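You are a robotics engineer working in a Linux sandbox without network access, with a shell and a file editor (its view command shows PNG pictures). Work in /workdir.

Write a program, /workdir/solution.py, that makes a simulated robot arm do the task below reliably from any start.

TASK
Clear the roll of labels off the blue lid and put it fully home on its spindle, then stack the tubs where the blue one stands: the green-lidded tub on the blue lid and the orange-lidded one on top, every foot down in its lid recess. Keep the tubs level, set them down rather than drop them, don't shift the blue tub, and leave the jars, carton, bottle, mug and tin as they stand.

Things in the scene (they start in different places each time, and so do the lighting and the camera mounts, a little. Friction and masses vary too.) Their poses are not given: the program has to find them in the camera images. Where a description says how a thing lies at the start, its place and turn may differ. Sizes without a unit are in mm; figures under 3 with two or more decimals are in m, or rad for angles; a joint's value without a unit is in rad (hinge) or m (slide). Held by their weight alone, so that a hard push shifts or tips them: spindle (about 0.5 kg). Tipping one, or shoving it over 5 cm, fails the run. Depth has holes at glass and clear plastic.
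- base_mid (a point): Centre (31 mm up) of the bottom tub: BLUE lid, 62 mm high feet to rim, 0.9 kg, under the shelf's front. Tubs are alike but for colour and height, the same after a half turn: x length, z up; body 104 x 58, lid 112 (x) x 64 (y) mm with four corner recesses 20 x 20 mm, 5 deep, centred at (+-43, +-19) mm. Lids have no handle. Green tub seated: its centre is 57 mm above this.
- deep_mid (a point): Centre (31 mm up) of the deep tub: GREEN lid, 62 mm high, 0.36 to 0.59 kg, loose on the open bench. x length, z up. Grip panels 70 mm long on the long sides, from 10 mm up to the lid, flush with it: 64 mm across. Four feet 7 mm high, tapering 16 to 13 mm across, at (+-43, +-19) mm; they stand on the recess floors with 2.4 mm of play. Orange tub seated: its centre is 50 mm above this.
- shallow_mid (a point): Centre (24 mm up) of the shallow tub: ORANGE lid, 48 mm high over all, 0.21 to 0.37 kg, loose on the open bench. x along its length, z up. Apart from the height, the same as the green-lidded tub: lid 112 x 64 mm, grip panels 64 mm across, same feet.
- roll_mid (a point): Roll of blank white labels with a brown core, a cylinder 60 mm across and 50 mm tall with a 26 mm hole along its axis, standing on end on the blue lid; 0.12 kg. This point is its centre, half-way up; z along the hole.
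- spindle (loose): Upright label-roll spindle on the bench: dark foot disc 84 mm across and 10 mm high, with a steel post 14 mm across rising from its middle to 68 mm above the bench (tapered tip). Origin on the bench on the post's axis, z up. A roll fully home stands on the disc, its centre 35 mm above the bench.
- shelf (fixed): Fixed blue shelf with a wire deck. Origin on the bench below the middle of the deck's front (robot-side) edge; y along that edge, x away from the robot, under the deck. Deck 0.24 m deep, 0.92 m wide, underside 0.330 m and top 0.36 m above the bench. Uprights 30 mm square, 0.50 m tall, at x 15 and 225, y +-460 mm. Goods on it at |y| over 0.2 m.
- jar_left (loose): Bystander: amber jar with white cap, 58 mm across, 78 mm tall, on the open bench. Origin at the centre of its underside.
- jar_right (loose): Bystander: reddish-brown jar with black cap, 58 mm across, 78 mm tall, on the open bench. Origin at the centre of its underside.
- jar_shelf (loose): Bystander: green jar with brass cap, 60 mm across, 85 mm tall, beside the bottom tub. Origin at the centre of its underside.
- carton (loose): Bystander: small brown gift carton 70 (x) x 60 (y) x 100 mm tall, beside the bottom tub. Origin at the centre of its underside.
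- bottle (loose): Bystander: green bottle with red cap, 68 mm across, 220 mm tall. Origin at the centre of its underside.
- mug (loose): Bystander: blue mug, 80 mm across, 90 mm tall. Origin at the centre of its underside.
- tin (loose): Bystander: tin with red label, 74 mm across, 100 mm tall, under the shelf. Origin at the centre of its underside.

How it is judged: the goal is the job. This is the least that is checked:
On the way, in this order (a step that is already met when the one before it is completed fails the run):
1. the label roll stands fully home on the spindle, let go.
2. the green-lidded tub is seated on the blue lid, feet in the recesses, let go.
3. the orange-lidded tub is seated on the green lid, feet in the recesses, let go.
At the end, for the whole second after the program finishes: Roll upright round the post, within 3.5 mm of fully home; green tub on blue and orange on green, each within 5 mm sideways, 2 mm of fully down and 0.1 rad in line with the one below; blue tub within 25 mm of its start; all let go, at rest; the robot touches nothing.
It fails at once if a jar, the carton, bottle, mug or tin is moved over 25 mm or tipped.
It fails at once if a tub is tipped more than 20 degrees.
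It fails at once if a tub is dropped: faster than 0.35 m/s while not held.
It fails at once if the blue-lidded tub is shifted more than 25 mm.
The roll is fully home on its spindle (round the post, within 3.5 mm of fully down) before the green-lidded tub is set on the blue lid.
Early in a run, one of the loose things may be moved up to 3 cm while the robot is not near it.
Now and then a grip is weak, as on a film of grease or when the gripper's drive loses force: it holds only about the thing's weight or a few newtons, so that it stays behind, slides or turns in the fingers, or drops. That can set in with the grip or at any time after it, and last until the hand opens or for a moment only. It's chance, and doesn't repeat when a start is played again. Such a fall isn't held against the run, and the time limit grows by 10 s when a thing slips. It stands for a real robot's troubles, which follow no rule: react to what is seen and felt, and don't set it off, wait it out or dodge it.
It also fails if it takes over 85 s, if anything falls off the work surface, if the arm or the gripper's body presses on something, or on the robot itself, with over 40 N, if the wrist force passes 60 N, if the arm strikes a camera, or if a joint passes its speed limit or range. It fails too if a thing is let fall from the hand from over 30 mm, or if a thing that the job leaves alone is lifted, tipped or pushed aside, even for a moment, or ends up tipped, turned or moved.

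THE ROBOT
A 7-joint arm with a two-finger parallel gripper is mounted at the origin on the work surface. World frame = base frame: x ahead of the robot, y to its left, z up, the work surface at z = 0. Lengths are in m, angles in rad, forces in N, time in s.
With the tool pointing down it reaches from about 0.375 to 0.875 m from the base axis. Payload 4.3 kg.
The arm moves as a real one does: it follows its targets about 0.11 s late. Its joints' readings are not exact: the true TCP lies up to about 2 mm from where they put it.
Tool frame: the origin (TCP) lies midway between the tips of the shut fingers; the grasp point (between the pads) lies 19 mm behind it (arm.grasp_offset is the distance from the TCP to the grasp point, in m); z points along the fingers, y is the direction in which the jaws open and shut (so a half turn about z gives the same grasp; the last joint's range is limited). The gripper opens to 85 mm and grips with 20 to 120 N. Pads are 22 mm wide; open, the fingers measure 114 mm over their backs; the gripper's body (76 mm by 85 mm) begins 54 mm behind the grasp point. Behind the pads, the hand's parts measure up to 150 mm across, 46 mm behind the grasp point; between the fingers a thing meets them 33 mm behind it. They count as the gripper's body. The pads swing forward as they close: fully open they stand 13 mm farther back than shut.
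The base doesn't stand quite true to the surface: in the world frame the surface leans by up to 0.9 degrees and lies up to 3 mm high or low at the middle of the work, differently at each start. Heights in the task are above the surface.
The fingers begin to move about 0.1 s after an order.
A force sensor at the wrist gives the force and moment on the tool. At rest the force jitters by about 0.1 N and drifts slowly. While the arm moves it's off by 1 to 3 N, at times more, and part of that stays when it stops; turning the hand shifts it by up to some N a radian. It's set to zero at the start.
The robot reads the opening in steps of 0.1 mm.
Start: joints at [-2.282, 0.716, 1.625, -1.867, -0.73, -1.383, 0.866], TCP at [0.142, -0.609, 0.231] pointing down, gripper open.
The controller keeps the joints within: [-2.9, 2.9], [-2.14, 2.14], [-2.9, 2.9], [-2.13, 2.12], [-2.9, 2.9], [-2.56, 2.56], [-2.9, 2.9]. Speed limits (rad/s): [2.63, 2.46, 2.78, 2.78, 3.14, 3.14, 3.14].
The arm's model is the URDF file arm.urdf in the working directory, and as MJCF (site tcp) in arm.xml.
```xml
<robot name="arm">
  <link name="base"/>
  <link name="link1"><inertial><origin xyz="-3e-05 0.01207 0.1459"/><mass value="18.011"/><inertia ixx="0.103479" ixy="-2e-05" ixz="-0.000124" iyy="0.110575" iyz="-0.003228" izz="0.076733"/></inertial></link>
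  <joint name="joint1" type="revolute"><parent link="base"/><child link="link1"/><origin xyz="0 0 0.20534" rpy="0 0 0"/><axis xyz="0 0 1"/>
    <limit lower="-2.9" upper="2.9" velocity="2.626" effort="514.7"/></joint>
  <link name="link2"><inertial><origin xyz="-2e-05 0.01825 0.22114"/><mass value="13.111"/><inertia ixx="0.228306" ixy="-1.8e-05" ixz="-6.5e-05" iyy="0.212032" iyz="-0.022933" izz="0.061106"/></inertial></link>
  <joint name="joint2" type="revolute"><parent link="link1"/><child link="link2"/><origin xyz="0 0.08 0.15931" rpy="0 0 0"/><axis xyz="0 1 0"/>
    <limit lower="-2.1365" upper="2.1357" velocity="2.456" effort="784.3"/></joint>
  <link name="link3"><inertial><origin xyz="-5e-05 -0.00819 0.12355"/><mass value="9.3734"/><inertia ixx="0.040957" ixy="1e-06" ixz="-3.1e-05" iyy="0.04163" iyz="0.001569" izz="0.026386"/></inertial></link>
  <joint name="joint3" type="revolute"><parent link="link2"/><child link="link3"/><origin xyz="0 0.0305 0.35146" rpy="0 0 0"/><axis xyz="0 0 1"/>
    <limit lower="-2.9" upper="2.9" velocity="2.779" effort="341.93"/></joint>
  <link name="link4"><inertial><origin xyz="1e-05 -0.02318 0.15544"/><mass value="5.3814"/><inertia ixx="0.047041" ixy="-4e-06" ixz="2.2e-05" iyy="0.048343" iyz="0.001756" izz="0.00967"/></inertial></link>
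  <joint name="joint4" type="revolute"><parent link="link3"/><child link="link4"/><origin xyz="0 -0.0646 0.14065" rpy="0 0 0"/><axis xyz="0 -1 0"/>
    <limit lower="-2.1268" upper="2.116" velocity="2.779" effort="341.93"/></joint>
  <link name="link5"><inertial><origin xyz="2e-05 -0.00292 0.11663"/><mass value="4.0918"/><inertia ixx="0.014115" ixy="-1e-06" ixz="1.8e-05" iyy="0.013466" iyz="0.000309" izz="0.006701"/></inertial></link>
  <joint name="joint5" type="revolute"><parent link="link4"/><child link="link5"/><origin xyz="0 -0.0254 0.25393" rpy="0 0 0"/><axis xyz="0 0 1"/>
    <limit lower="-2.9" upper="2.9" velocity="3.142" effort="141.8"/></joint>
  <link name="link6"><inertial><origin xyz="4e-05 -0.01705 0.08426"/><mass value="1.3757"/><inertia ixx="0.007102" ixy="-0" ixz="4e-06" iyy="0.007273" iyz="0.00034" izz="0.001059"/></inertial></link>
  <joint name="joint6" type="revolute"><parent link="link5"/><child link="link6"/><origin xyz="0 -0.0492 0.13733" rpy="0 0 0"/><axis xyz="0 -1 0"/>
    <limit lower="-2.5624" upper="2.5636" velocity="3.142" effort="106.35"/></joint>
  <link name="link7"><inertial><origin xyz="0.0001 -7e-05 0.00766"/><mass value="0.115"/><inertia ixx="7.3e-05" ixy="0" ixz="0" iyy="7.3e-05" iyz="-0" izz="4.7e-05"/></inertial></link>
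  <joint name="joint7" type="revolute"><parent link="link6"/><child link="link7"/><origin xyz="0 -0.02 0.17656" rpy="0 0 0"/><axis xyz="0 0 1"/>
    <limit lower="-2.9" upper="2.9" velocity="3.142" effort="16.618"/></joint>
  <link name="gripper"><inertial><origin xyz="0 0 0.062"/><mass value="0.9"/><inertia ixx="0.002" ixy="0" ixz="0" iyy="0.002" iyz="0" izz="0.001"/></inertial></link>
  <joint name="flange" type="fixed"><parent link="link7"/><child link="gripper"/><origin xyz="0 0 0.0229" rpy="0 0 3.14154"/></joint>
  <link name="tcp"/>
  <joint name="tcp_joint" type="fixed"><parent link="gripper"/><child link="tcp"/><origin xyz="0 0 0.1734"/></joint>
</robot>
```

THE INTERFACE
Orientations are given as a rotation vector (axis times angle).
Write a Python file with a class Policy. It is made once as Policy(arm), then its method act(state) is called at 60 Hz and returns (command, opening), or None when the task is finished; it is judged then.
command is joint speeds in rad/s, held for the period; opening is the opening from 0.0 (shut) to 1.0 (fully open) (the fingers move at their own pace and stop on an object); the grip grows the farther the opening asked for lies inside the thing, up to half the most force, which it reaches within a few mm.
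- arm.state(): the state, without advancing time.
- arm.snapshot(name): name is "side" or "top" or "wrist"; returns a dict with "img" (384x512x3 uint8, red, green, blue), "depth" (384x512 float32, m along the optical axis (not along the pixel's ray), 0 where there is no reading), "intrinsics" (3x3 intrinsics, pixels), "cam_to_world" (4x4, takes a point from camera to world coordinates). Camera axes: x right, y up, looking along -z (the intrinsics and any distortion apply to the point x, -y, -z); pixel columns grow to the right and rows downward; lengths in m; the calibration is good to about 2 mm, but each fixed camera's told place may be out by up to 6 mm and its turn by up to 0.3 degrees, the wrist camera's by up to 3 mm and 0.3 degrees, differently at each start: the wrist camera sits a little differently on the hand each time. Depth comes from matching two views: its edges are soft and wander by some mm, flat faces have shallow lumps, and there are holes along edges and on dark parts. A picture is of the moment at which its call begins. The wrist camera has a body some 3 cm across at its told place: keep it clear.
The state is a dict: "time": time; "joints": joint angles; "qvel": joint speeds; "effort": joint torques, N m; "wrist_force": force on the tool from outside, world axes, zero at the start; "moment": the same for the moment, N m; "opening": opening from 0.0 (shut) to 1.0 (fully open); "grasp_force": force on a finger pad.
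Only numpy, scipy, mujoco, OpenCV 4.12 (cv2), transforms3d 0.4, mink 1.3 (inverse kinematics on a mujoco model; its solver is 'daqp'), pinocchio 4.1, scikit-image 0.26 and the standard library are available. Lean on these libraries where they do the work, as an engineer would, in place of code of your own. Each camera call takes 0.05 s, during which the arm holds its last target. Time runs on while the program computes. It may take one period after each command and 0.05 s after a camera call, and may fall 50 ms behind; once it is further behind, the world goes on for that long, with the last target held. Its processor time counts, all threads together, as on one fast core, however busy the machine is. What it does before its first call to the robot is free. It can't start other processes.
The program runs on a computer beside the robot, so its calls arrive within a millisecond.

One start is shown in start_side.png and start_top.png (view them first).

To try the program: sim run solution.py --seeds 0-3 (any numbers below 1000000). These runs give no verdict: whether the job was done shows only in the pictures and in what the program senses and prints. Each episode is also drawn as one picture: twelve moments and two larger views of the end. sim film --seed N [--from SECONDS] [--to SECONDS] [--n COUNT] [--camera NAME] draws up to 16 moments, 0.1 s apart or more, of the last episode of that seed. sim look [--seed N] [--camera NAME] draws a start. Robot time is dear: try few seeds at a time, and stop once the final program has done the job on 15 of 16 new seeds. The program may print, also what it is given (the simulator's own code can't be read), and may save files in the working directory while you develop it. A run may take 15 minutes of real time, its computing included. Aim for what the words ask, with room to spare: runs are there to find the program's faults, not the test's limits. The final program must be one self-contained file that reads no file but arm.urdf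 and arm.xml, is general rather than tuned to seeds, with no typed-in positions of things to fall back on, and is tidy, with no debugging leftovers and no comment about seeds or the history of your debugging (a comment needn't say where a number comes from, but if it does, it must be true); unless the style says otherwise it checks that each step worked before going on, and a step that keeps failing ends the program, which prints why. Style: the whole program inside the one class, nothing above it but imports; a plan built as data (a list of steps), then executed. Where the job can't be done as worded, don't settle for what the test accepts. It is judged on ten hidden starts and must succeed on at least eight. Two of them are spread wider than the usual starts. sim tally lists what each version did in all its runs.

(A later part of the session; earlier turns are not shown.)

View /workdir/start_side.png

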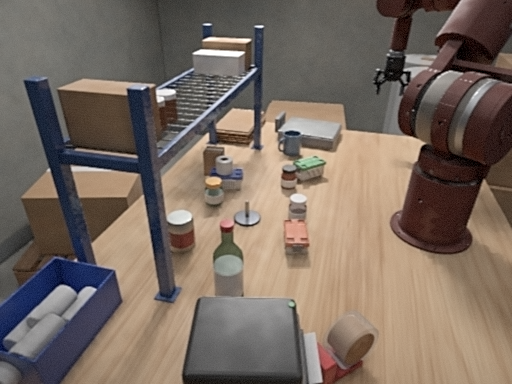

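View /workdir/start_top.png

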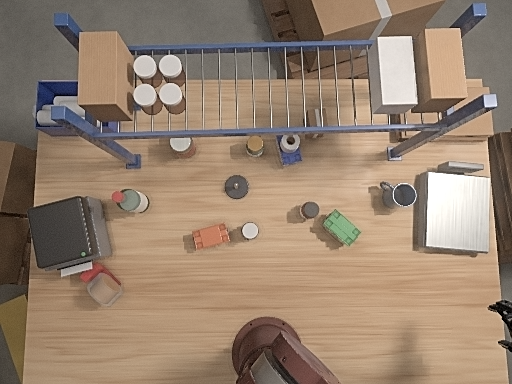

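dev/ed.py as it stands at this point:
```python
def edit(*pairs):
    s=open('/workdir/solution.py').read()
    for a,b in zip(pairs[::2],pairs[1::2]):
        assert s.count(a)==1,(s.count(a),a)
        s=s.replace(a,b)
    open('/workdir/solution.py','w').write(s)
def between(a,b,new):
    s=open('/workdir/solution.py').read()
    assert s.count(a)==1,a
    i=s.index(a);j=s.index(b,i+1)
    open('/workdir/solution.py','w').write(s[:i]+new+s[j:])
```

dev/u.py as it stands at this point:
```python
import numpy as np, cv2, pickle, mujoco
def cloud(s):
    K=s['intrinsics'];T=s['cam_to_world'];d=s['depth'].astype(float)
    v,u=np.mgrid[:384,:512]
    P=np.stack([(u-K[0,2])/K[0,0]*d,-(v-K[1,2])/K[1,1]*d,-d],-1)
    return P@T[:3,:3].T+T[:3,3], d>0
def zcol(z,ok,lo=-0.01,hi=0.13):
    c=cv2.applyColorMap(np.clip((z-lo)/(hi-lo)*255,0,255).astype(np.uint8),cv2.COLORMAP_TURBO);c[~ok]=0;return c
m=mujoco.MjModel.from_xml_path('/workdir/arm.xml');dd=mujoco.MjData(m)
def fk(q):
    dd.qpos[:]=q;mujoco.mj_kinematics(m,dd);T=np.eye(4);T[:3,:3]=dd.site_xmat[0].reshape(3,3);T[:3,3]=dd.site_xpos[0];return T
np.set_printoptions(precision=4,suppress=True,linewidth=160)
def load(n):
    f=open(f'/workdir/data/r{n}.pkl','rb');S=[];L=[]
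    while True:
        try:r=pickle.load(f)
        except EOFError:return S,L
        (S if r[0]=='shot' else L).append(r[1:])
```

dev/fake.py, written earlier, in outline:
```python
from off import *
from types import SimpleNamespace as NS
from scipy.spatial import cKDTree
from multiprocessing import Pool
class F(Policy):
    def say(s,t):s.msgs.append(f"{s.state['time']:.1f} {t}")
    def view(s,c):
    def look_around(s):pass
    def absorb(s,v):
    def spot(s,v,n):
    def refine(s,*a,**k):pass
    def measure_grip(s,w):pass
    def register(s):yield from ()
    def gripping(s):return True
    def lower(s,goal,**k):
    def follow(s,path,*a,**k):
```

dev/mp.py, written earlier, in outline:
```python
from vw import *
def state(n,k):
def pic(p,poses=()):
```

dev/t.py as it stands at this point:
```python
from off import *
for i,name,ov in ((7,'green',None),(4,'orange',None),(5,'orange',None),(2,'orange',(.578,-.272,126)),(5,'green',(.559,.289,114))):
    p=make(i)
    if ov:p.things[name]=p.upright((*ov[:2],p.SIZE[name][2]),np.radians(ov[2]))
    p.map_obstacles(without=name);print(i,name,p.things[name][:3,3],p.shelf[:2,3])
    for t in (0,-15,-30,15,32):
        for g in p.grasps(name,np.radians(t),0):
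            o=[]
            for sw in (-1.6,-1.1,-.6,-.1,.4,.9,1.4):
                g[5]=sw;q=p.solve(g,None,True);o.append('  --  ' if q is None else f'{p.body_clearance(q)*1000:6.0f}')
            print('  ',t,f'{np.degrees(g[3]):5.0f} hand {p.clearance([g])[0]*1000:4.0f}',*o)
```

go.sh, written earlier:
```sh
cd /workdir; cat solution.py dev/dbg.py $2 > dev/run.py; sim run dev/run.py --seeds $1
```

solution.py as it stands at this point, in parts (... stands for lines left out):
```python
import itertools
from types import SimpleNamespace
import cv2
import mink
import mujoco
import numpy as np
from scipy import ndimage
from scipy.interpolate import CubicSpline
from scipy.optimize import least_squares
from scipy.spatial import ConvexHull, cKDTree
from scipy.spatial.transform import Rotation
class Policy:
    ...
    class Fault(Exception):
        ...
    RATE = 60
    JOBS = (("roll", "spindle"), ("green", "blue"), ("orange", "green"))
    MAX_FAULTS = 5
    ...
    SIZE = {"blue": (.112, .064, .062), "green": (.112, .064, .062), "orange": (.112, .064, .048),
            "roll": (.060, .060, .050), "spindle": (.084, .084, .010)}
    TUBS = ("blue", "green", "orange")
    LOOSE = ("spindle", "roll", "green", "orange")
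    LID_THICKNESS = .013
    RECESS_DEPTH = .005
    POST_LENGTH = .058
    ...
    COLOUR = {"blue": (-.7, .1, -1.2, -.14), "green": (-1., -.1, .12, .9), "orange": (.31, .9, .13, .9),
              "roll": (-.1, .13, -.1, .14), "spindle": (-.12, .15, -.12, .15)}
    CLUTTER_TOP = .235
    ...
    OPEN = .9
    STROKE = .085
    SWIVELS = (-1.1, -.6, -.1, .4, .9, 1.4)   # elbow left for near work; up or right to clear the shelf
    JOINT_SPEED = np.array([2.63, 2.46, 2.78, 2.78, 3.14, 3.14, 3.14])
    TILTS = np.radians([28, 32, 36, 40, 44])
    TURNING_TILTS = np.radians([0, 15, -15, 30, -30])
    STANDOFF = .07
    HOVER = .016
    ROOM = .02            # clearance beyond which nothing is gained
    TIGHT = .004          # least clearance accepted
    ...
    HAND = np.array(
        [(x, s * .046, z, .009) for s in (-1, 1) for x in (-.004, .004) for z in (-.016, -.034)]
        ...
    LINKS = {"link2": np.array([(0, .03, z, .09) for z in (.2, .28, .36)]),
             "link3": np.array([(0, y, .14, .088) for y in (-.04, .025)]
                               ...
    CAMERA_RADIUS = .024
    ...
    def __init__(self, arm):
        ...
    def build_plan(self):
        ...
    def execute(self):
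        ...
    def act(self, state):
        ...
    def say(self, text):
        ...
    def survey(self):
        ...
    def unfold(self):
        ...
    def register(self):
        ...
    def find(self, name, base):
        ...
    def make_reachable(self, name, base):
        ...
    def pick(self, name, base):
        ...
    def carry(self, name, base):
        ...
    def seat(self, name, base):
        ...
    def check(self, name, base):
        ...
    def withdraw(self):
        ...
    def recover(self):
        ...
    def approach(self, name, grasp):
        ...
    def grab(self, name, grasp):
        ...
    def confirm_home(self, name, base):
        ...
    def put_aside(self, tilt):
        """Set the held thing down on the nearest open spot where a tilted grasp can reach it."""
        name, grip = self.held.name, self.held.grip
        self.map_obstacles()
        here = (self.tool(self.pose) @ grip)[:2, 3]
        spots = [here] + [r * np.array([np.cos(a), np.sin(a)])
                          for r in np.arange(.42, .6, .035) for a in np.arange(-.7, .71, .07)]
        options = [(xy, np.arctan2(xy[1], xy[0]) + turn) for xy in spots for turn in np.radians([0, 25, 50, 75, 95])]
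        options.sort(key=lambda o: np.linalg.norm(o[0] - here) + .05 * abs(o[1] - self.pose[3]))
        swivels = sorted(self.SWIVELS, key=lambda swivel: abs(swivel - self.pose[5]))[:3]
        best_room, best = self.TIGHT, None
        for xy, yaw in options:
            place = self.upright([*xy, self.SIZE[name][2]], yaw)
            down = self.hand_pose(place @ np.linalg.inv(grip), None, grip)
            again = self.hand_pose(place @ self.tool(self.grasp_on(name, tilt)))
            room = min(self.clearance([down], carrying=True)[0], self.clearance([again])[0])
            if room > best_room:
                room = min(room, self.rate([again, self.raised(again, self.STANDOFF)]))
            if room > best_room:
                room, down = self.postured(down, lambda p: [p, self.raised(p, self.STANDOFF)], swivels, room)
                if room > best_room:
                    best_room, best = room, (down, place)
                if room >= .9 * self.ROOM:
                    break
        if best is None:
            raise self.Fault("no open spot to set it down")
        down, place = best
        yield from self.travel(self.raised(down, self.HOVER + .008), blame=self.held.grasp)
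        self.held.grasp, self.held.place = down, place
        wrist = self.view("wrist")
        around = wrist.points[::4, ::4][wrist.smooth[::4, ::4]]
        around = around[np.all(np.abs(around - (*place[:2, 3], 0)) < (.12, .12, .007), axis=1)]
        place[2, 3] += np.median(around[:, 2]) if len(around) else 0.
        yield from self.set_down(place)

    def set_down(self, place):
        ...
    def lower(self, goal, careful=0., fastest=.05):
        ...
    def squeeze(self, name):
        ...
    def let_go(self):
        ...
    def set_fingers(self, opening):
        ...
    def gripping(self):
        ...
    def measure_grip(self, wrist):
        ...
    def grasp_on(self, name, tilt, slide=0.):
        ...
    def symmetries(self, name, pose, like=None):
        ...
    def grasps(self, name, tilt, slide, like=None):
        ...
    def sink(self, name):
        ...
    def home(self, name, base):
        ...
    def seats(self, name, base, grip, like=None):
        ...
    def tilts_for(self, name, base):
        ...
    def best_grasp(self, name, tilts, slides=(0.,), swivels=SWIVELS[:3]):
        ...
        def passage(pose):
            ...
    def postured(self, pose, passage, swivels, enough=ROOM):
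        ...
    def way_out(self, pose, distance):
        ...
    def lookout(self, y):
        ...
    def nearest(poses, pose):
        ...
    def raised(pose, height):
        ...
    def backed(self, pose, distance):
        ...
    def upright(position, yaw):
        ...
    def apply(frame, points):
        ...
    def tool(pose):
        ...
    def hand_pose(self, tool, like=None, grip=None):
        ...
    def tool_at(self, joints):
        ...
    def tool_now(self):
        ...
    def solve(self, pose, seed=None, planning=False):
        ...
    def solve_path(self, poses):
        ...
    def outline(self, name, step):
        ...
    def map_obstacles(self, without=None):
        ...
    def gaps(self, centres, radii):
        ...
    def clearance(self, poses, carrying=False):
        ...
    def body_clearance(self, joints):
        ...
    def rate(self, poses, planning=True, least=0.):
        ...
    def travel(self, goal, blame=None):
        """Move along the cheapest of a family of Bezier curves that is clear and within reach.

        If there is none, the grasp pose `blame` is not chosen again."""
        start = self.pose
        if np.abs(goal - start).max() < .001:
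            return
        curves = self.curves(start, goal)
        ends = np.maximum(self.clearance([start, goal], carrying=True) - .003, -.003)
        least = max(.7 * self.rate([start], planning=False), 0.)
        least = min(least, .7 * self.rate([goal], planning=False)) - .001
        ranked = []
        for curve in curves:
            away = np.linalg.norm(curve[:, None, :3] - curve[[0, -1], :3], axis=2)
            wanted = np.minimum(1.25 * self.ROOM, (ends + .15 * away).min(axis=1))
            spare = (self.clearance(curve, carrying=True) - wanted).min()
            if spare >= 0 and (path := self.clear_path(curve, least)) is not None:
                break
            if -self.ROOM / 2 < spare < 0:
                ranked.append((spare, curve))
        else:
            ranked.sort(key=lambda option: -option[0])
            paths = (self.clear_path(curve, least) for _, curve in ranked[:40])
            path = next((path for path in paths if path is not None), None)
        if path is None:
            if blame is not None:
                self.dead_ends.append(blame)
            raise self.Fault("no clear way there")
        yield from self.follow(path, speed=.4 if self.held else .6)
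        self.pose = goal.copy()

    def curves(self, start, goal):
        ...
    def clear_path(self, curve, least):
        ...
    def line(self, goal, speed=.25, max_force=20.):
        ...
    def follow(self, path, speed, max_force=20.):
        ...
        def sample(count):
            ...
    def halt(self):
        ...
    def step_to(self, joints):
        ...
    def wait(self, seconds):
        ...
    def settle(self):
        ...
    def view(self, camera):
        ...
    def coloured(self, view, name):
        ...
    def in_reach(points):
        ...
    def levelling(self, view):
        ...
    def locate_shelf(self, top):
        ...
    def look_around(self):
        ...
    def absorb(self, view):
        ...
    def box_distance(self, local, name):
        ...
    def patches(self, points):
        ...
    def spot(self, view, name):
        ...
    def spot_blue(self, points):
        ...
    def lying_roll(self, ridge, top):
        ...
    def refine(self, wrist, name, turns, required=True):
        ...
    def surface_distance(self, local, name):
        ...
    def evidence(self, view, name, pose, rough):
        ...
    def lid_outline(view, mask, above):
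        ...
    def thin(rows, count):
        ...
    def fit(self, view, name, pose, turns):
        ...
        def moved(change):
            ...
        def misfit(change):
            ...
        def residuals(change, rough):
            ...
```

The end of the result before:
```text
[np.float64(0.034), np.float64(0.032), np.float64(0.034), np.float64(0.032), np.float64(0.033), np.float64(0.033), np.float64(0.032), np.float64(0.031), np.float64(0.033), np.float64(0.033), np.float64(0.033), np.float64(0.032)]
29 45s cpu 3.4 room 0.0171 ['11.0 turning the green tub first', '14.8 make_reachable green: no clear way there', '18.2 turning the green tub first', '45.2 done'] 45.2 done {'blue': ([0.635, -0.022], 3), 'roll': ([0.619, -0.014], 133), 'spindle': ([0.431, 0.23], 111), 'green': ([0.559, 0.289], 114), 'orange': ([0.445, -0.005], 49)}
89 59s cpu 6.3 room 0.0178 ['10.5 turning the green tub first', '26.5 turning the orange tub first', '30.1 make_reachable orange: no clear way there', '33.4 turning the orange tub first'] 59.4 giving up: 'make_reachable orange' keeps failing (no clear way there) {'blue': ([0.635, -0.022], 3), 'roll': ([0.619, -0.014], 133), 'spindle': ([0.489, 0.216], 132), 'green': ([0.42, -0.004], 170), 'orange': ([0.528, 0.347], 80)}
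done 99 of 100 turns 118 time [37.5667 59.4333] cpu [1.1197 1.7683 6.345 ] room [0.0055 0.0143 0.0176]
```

```bash
cd /workdir/dev; python - <<'E'
from ed import *
edit('''        options = [(xy, np.arctan2(xy[1], xy[0]) + turn) for xy in spots for turn in np.radians([0, 25, 50, 75, 95])]
''','''        options = [(xy, np.arctan2(xy[1], xy[0]) + turn + flip, flip)
                   for xy in spots for turn in np.radians([0, 25, 50, 75]) for flip in (0, np.pi)]
''','''        for xy, yaw in options:''','''        for xy, yaw, flip in options:''',
'''            again = self.hand_pose(place @ self.tool(self.grasp_on(name, tilt)))
''','''            again = self.hand_pose(place @ self.upright((0, 0, 0), flip) @ self.tool(self.grasp_on(name, tilt)))
''',
'''        least = max(.7 * self.rate([start], planning=False), 0.)
        least = min(least, .7 * self.rate([goal], planning=False)) - .001
''','''        least = .7 * max(0., min(self.rate([end], planning=False) for end in (start, goal))) - .001
''')
E
OMP_NUM_THREADS=1 OPENBLAS_NUM_THREADS=1 python fake.py 0 240;  bash go.sh 10,4,7,5 2>&1 | cut -c1-150 | grep -v 'fit#.*moved'
```

```text
48 49s cpu 4.8 room 0.0055 ['11.9 turning the green tub first', '29.9 turning the orange tub first', '48.8 done'] 48.8 done {'blue': ([0.687, 0.066], -3), 'roll': ([0.687, 0.068], 1), 'spindle': ([0.433, -0.316], 15), 'green': ([0.584, -0.342], 83), 'orange': ([0.448, 0.285], 163)}
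89 59s cpu 7.0 room 0.0178 ['10.5 turning the green tub first', '26.5 turning the orange tub first', '30.1 make_reachable orange: no clear way there', '33.4 turning the orange tub first'] 59.4 giving up: 'make_reachable orange' keeps failing (no clear way there) {'blue': ([0.635, -0.022], 3), 'roll': ([0.619, -0.014], 133), 'spindle': ([0.489, 0.216], 132), 'green': ([0.42, -0.004], 170), 'orange': ([0.528, 0.347], 80)}
161 33s cpu 0.8 room 0.0225 ['5.5 carry roll: no room for the hand at the spindle', '11.5 carry roll: no room for the hand at the spindle', '17.5 carry roll: no room for the hand at the spindle', '23.4 carry roll: no room for the hand at the spindle'] 32.8 giving up: 'carry roll' keeps failing (no room for the hand at the spindle) {'blue': ([0.635, -0.022], 3), 'roll': ([0.619, -0.014], 133), 'spindle': ([0.497, 0.358], 92), 'green': ([0.434, -0.24], 62), 'orange': ([0.548, 0.215], 121)}
173 36s cpu 4.0 room 0.0134 ['10.6 turning the green tub first', '19.8 pick green: no clear way there', '19.9 pick green: no clear way there', '20.0 pick green: no clear way there'] 36.0 giving up: 'pick green' keeps failing (no grasp is both clear and within reach) {'blue': ([0.635, -0.022], 3), 'roll': ([0.619, -0.014], 133), 'spindle': ([0.526, -0.221], 160), 'green': ([0.553, 0.342], 162), 'orange': ([0.55, 0.17], 59)}
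197 43s cpu 1.7 room 0.0173 ['10.4 turning the green tub first', '17.8 pick green: no grasp is both clear and within reach', '17.9 turning the green tub first', '24.6 pick green: no grasp is both clear and within reach'] 43.4 giving up: 'pick green' keeps failing (no grasp is both clear and within reach) {'blue': ([0.635, -0.022], 3), 'roll': ([0.619, -0.014], 133), 'spindle': ([0.551, 0.228], 144), 'green': ([0.412, 0.283], 15), 'orange': ([0.396, -0.223], 139)}
done 236 of 240 turns 260 time [37.425  59.4333] cpu [1.5392 2.4633 6.9889] room [0.0055 0.0139 0.0172]
seed 10: ran (51.09 s, 1.44 s of it while the program computed)
  peaks (forces smoothed over 0.04 s; joint_speed as a share of its limit): {'wrist_N': 17.13, 'joint_speed': 0.71}
  printed:
    log 10
      2.4 s     grasp roll [ 0.689 -0.095  0.084] [-15.  28. -63.] slide 0.0 room 0.0200
     13.0 s     lower short -0.0 err [ 0.2  0.4 -0.1] F [-1.8 -1.7 16.1]
     13.9 s  roll on spindle: 0.3 mm aside, -0.0 mm up, turned 0.000 rad, leaning 0.008 rad
     13.9 s     grasp green none
     13.9 s     grasp green [0.568 0.229 0.035] [ 98.  -0. -63.] slide 0 room 0.0160
     13.9 s  turning the green tub first
     20.8 s     lower short 0.4 err [ 0.4 -0.1  0.2] F [-0.8 -0.9 10.2]
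     21.5 s     grasp green [0.575 0.236 0.035] [ 47.  28. -63.] slide 0.0 room 0.0200
     30.9 s     lower short -0.1 err [ 0.5  0.3 -0.2] F [-0.1  0.3  5.7]
     31.8 s  green on blue: 0.5 mm aside, -0.5 mm up, turned 0.001 rad, leaning 0.008 rad
     31.8 s     grasp orange none
     31.8 s     grasp orange [ 0.491 -0.336  0.02 ] [ 9. -0. -6.] slide 0.018 room 0.0160
     31.8 s  turning the orange tub first
     38.5 s     lower short 0.2 err [ 0.3 -0.   0.2] F [-0.5  3.9 16.8]
     39.3 s     grasp orange [ 0.486 -0.294  0.021] [ 18.  36. -63.] slide 0.0 room 0.0200
     48.2 s     lower short 0.1 err [0.4 0.1 0. ] F [-1.1  0.2  8.3]
     49.1 s  orange on green: 0.8 mm aside, 0.0 mm up, turned 0.007 rad, leaning 0.004 rad
     49.8 s  done
seed 4: ran (54.44 s, 1.21 s of it while the program computed)
  peaks (forces smoothed over 0.04 s; joint_speed as a share of its limit): {'wrist_N': 21.61, 'joint_speed': 0.71}
  printed:
    log 12
      2.5 s     grasp roll [ 0.701 -0.025  0.084] [  0.  28. -63.] slide 0.0 room 0.0200
     15.6 s     lower short 0.0 err [-0.1  0.6 -0.1] F [-2.  -3.9 19.7]
     16.6 s  roll on spindle: 0.2 mm aside, -0.1 mm up, turned 0.000 rad, leaning 0.005 rad
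     16.6 s     grasp green none
     16.6 s     grasp green [0.432 0.075 0.035] [-10.  -0. -63.] slide 0 room 0.0160
     16.6 s  turning the green tub first
     23.5 s     lower short 0.1 err [0.1 0.2 0.1] F [ 2.4  3.5 22.1]
     24.3 s     grasp green [0.432 0.085 0.034] [ 60.  28. -63.] slide 0.0 room 0.0200
     32.7 s     lower short 0.0 err [ 0.1  0.3 -0.1] F [2.7 3.3 1.9]
     33.6 s  green on blue: 0.5 mm aside, -0.3 mm up, turned 0.001 rad, leaning 0.010 rad
     33.6 s     grasp orange none
     33.6 s     grasp orange [ 0.588 -0.195  0.021] [78. -0. 80.] slide 0 room 0.0149
     33.6 s  turning the orange tub first
     41.4 s     lower short 0.5 err [0.6 0.1 0.4] F [-1.   1.2  4.9]
     42.1 s     grasp orange [ 0.567 -0.195  0.021] [ 55.  36. -63.] slide 0.0 room 0.0200
     51.6 s     lower short 0.4 err [0.3 0.2 0.3] F [1.7 3.  2.7]
     52.4 s  orange on green: 0.2 mm aside, 0.8 mm up, turned 0.004 rad, leaning 0.010 rad
     53.1 s  done
seed 7: ran (53.78 s, 1.59 s of it while the program computed)
  peaks (forces smoothed over 0.04 s; joint_speed as a share of its limit): {'wrist_N': 11.63, 'joint_speed': 0.71}
  printed:
    log 9
      2.7 s     grasp roll [0.692 0.101 0.084] [ 15.  28. -63.] slide 0.0 room 0.0200
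      8.2 s     WEAK 32
     12.6 s     lower short 2.2 err [0.3 0.1 2. ] F [-3.  -4.7 12.2]
     13.5 s  roll on spindle: 0.4 mm aside, -0.1 mm up, turned 0.000 rad, leaning 0.005 rad
     13.5 s     grasp green none
     13.5 s     grasp green [ 0.584 -0.311  0.034] [68. 15. 52.] slide 0 room 0.0160
     13.5 s  turning the green tub first
     21.1 s     lower short 0.1 err [ 0.2 -0.2 -0. ] F [-2.2 -0.2  5.4]
     21.9 s     grasp green [ 0.578 -0.318  0.031] [ 21.  28. -63.] slide 0.0 room 0.0200
     31.6 s     lower short 0.2 err [0.2 0.3 0. ] F [-0.2 -2.2  2.4]
     32.5 s  green on blue: 1.2 mm aside, -0.2 mm up, turned 0.002 rad, leaning 0.013 rad
     32.5 s     grasp orange none
     32.5 s     grasp orange [0.539 0.196 0.02 ] [158.  -0. -34.] slide 0 room 0.0160
     32.5 s  turning the orange tub first
     40.3 s     lower short 0.6 err [0.4 0.2 0.5] F [-4.3  0.7  7.1]
     41.0 s     grasp orange [0.546 0.2   0.021] [ 45.  32. -63.] slide 0.0 room 0.0200
     50.9 s     lower short 0.5 err [0.2 0.4 0.4] F [-2.7 -2.3  4. ]
     51.8 s  orange on green: 0.9 mm aside, 0.6 mm up, turned 0.004 rad, leaning 0.011 rad
     52.5 s  done
seed 5: ran (53.35 s, 1.12 s of it while the program computed)
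  peaks (forces smoothed over 0.04 s; joint_speed as a share of its limit): {'wrist_N': 22.76, 'joint_speed': 0.71}
  printed:
    log 11
      2.5 s     grasp roll [ 0.631 -0.016  0.084] [  0.  28. -63.] slide 0.0 room 0.0200
     12.9 s     lower short -0.3 err [ 0.2  0.3 -0.4] F [-3.8  0.1 12.2]
     13.8 s  roll on spindle: 0.3 mm aside, -0.3 mm up, turned 0.000 rad, leaning 0.007 rad
     13.8 s     grasp green none
     13.8 s     grasp green [ 0.495 -0.278  0.034] [116.  -0.  23.] slide 0 room 0.0160
     13.8 s  turning the green tub first
     21.5 s     lower short -0.2 err [ 0.8  0.4 -0.2] F [-3.5  5.4 22.4]
     22.3 s     grasp green [ 0.502 -0.292  0.031] [-30.  28. -63.] slide 0.0 room 0.0200
     31.8 s     lower short -0.2 err [ 0.4  0.3 -0.3] F [1.4 0.1 2.4]
     32.6 s  green on blue: 0.4 mm aside, -0.1 mm up, turned 0.007 rad, leaning 0.007 rad
     32.6 s     grasp orange none
     32.6 s     grasp orange [0.535 0.382 0.021] [101.  -0.  -6.] slide -0.018 room 0.0160
     32.6 s  turning the orange tub first
     40.6 s     lower short 0.0 err [-0.2  0.7 -0. ] F [-0.8 -0.3 18.8]
     41.4 s     grasp orange [0.535 0.284 0.021] [ 28.  32. -63.] slide 0.0 room 0.0196
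     50.5 s     lower short -0.2 err [ 0.3  0.1 -0.3] F [-0.6 -0.9  2. ]
     51.3 s  orange on green: 0.3 mm aside, 0.1 mm up, turned 0.004 rad, leaning 0.004 rad
     52.0 s  done
seed 4 drawn, picture: /workdir/pics/film_27_4.png
seed 5 drawn, picture: /workdir/pics/film_27_5.png
seed 7 drawn, picture: /workdir/pics/film_27_7.png
seed 10 drawn, picture: /workdir/pics/film_27_10.png
4 run
```

```bash
cd /workdir/dev; cat > cmp.py <<'E'
# first and last top pictures, plus their difference, to see whether bystanders moved
from u import *
import sys
rows=[]
for n in sys.argv[1:]:
    S,L=load(n);t=[s[2]['img'][90:290,60:460,::-1] for s in S if s[1]=='top'];rows.append(np.hstack([t[0],t[-1],cv2.absdiff(t[0],t[-1])]))
cv2.imwrite('/workdir/pics/a.png',cv2.resize(np.vstack(rows),None,fx=1.5,fy=1.5))
E
cd ..; python -c "
from PIL import Image
M=Image.new('RGB',(1200,1800))
for k,s in enumerate((4,5,7,10)):
    i=Image.open(f'pics/film_27_{s}.png');M.paste(i.crop((0,675,1200,1125)),(0,450*k))
M.save('pics/b.png')"; sim film --seed 10 --from 32 --to 39 --n 16 --camera wrist;  sim film --seed 4 --from 34 --to 43 --n 16 --camera side
```

View /workdir/pics/b.png

```text
picture: /workdir/pics/part_1_10.png
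picture: /workdir/pics/part_2_4.png
```

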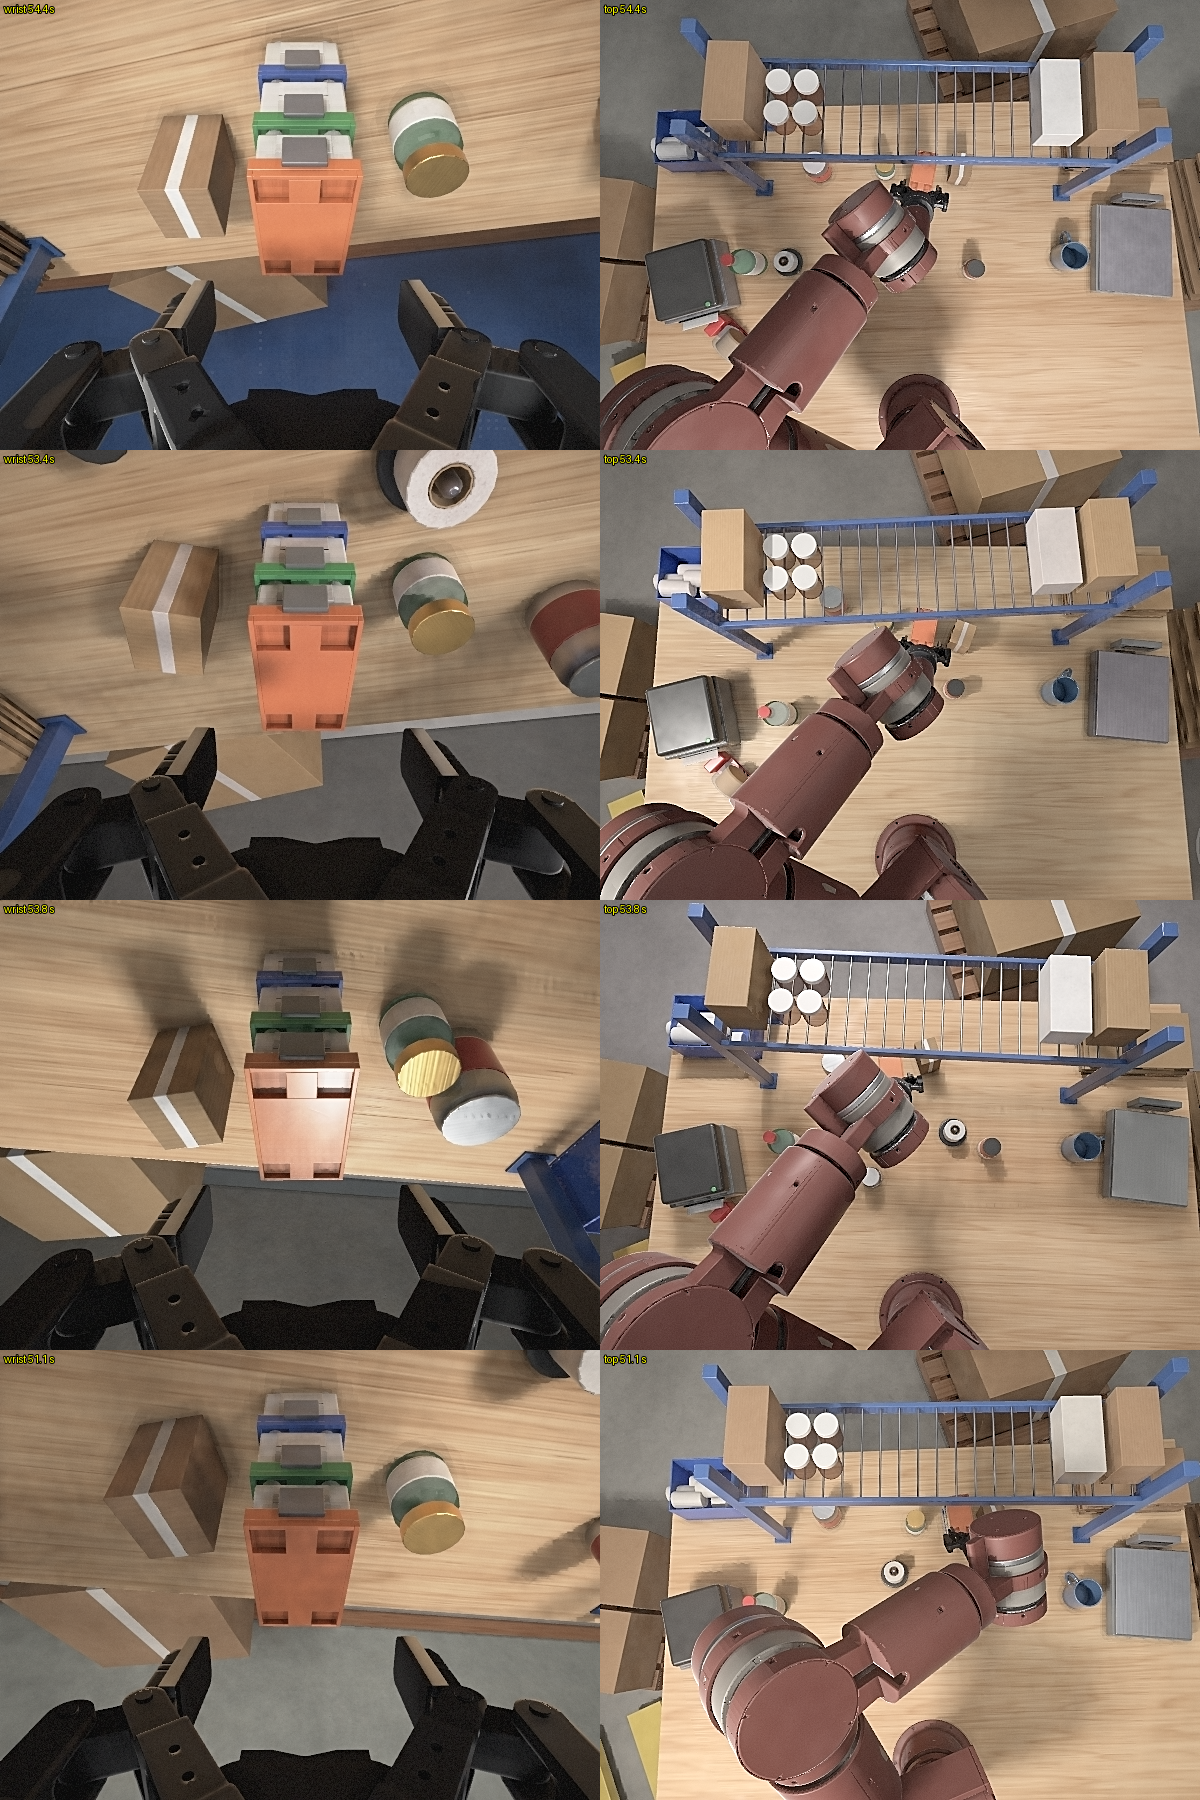

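View /workdir/pics/part_1_10.png

View /workdir/pics/part_2_4.png

```bash
cd /workdir/dev; cat > t.py <<'E'
import fake
from fake import *
from mp import pic
class G(F):
    def say(s,t):
        super().say(t)
        if ':' in t and ' on ' not in t and len(ims)<N[0]: ims.append(pic(s,[s.pose]));print(t,s.pose.round(2),s.joints.round(2),getattr(s,'goal',np.zeros(6)).round(2))
    def travel(s,goal,**k):
        s.goal=goal;yield from super().travel(goal,**k)
fake.F=G;ims=[];N=[0]
for i in (89,161,173,197):N[0]+=1;print(i);run(i)
cv2.imwrite('pics/a.png',np.vstack([np.hstack(ims[:2]),np.hstack(ims[2:])]))
E
python t.py
```

View /workdir/pics/a.png

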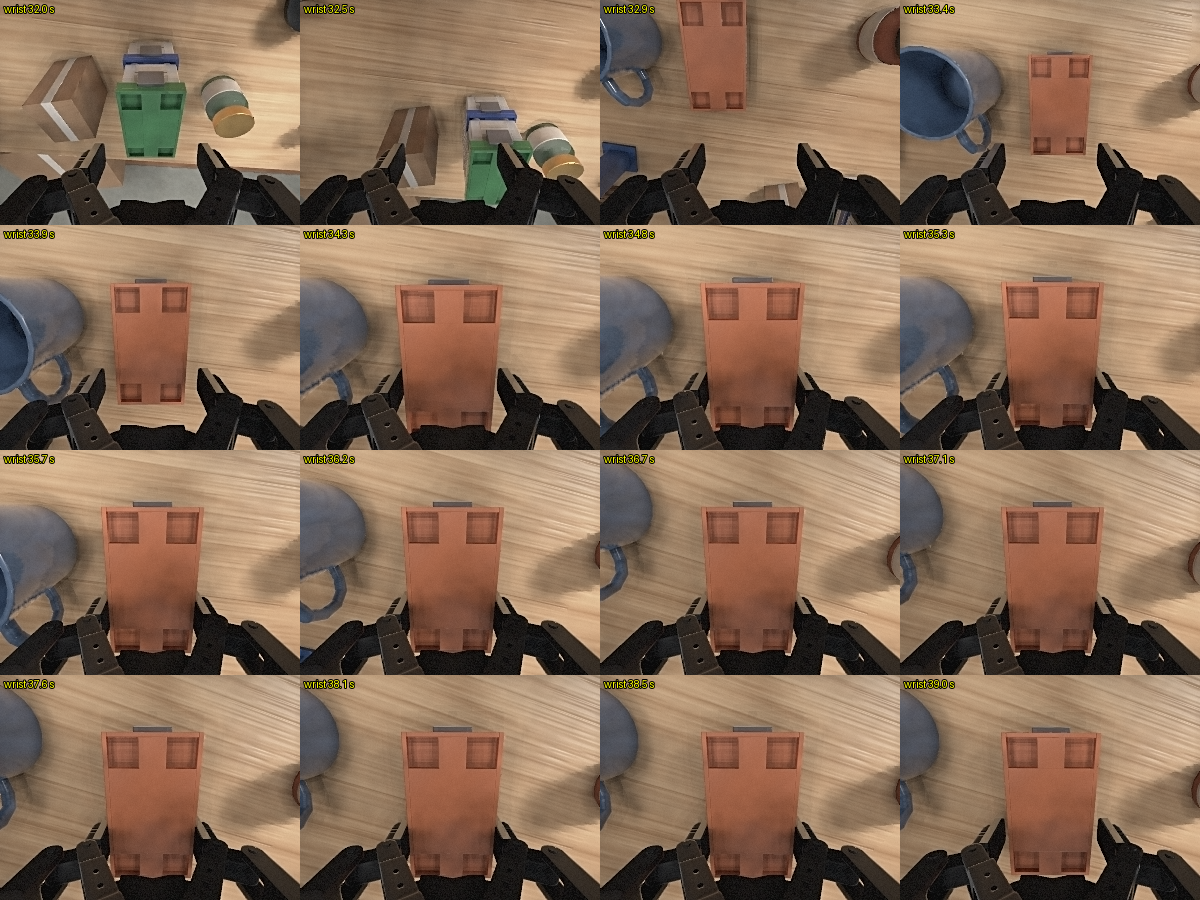

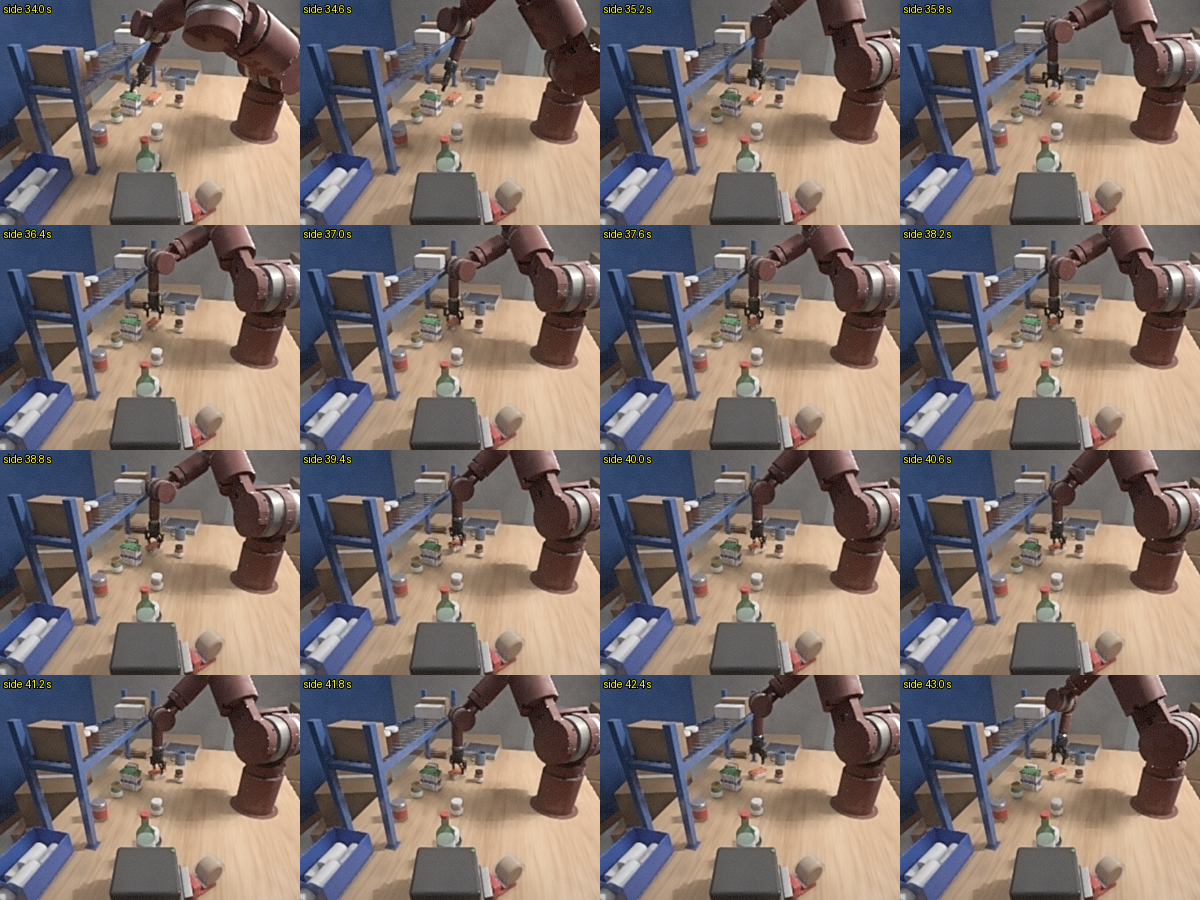

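```text
89
make_reachable orange: no clear way there [ 0.53  0.35  0.04  1.4   0.   -0.1 ] [ 0.71  0.86 -0.1  -1.52  0.13 -0.76  2.3 ] [ 0.37  0.27  0.05  1.5  -0.   -0.1 ]
161
carry roll: no room for the hand at the spindle [ 0.63 -0.01  0.1   0.    0.49 -1.1 ] [ 0.57  1.14 -1.1  -1.73  1.7  -0.86  1.89] [ 0.63 -0.01  0.15  0.    0.49 -1.1 ]
173
pick green: no clear way there [ 0.56  0.35  0.11  4.13 -0.26 -0.6 ] [ 0.88  0.89 -0.6  -1.5   0.88 -0.79 -1.08] [ 0.56  0.35  0.1   0.99  0.49 -1.1 ]
197
pick green: no grasp is both clear and within reach [ 0.43  0.27  0.11  0.56  0.26 -1.1 ] [ 1.23  1.05 -1.1  -1.82  1.39 -0.9   2.08] [ 0.43  0.27  0.06  0.56  0.26 -1.1 ]
```

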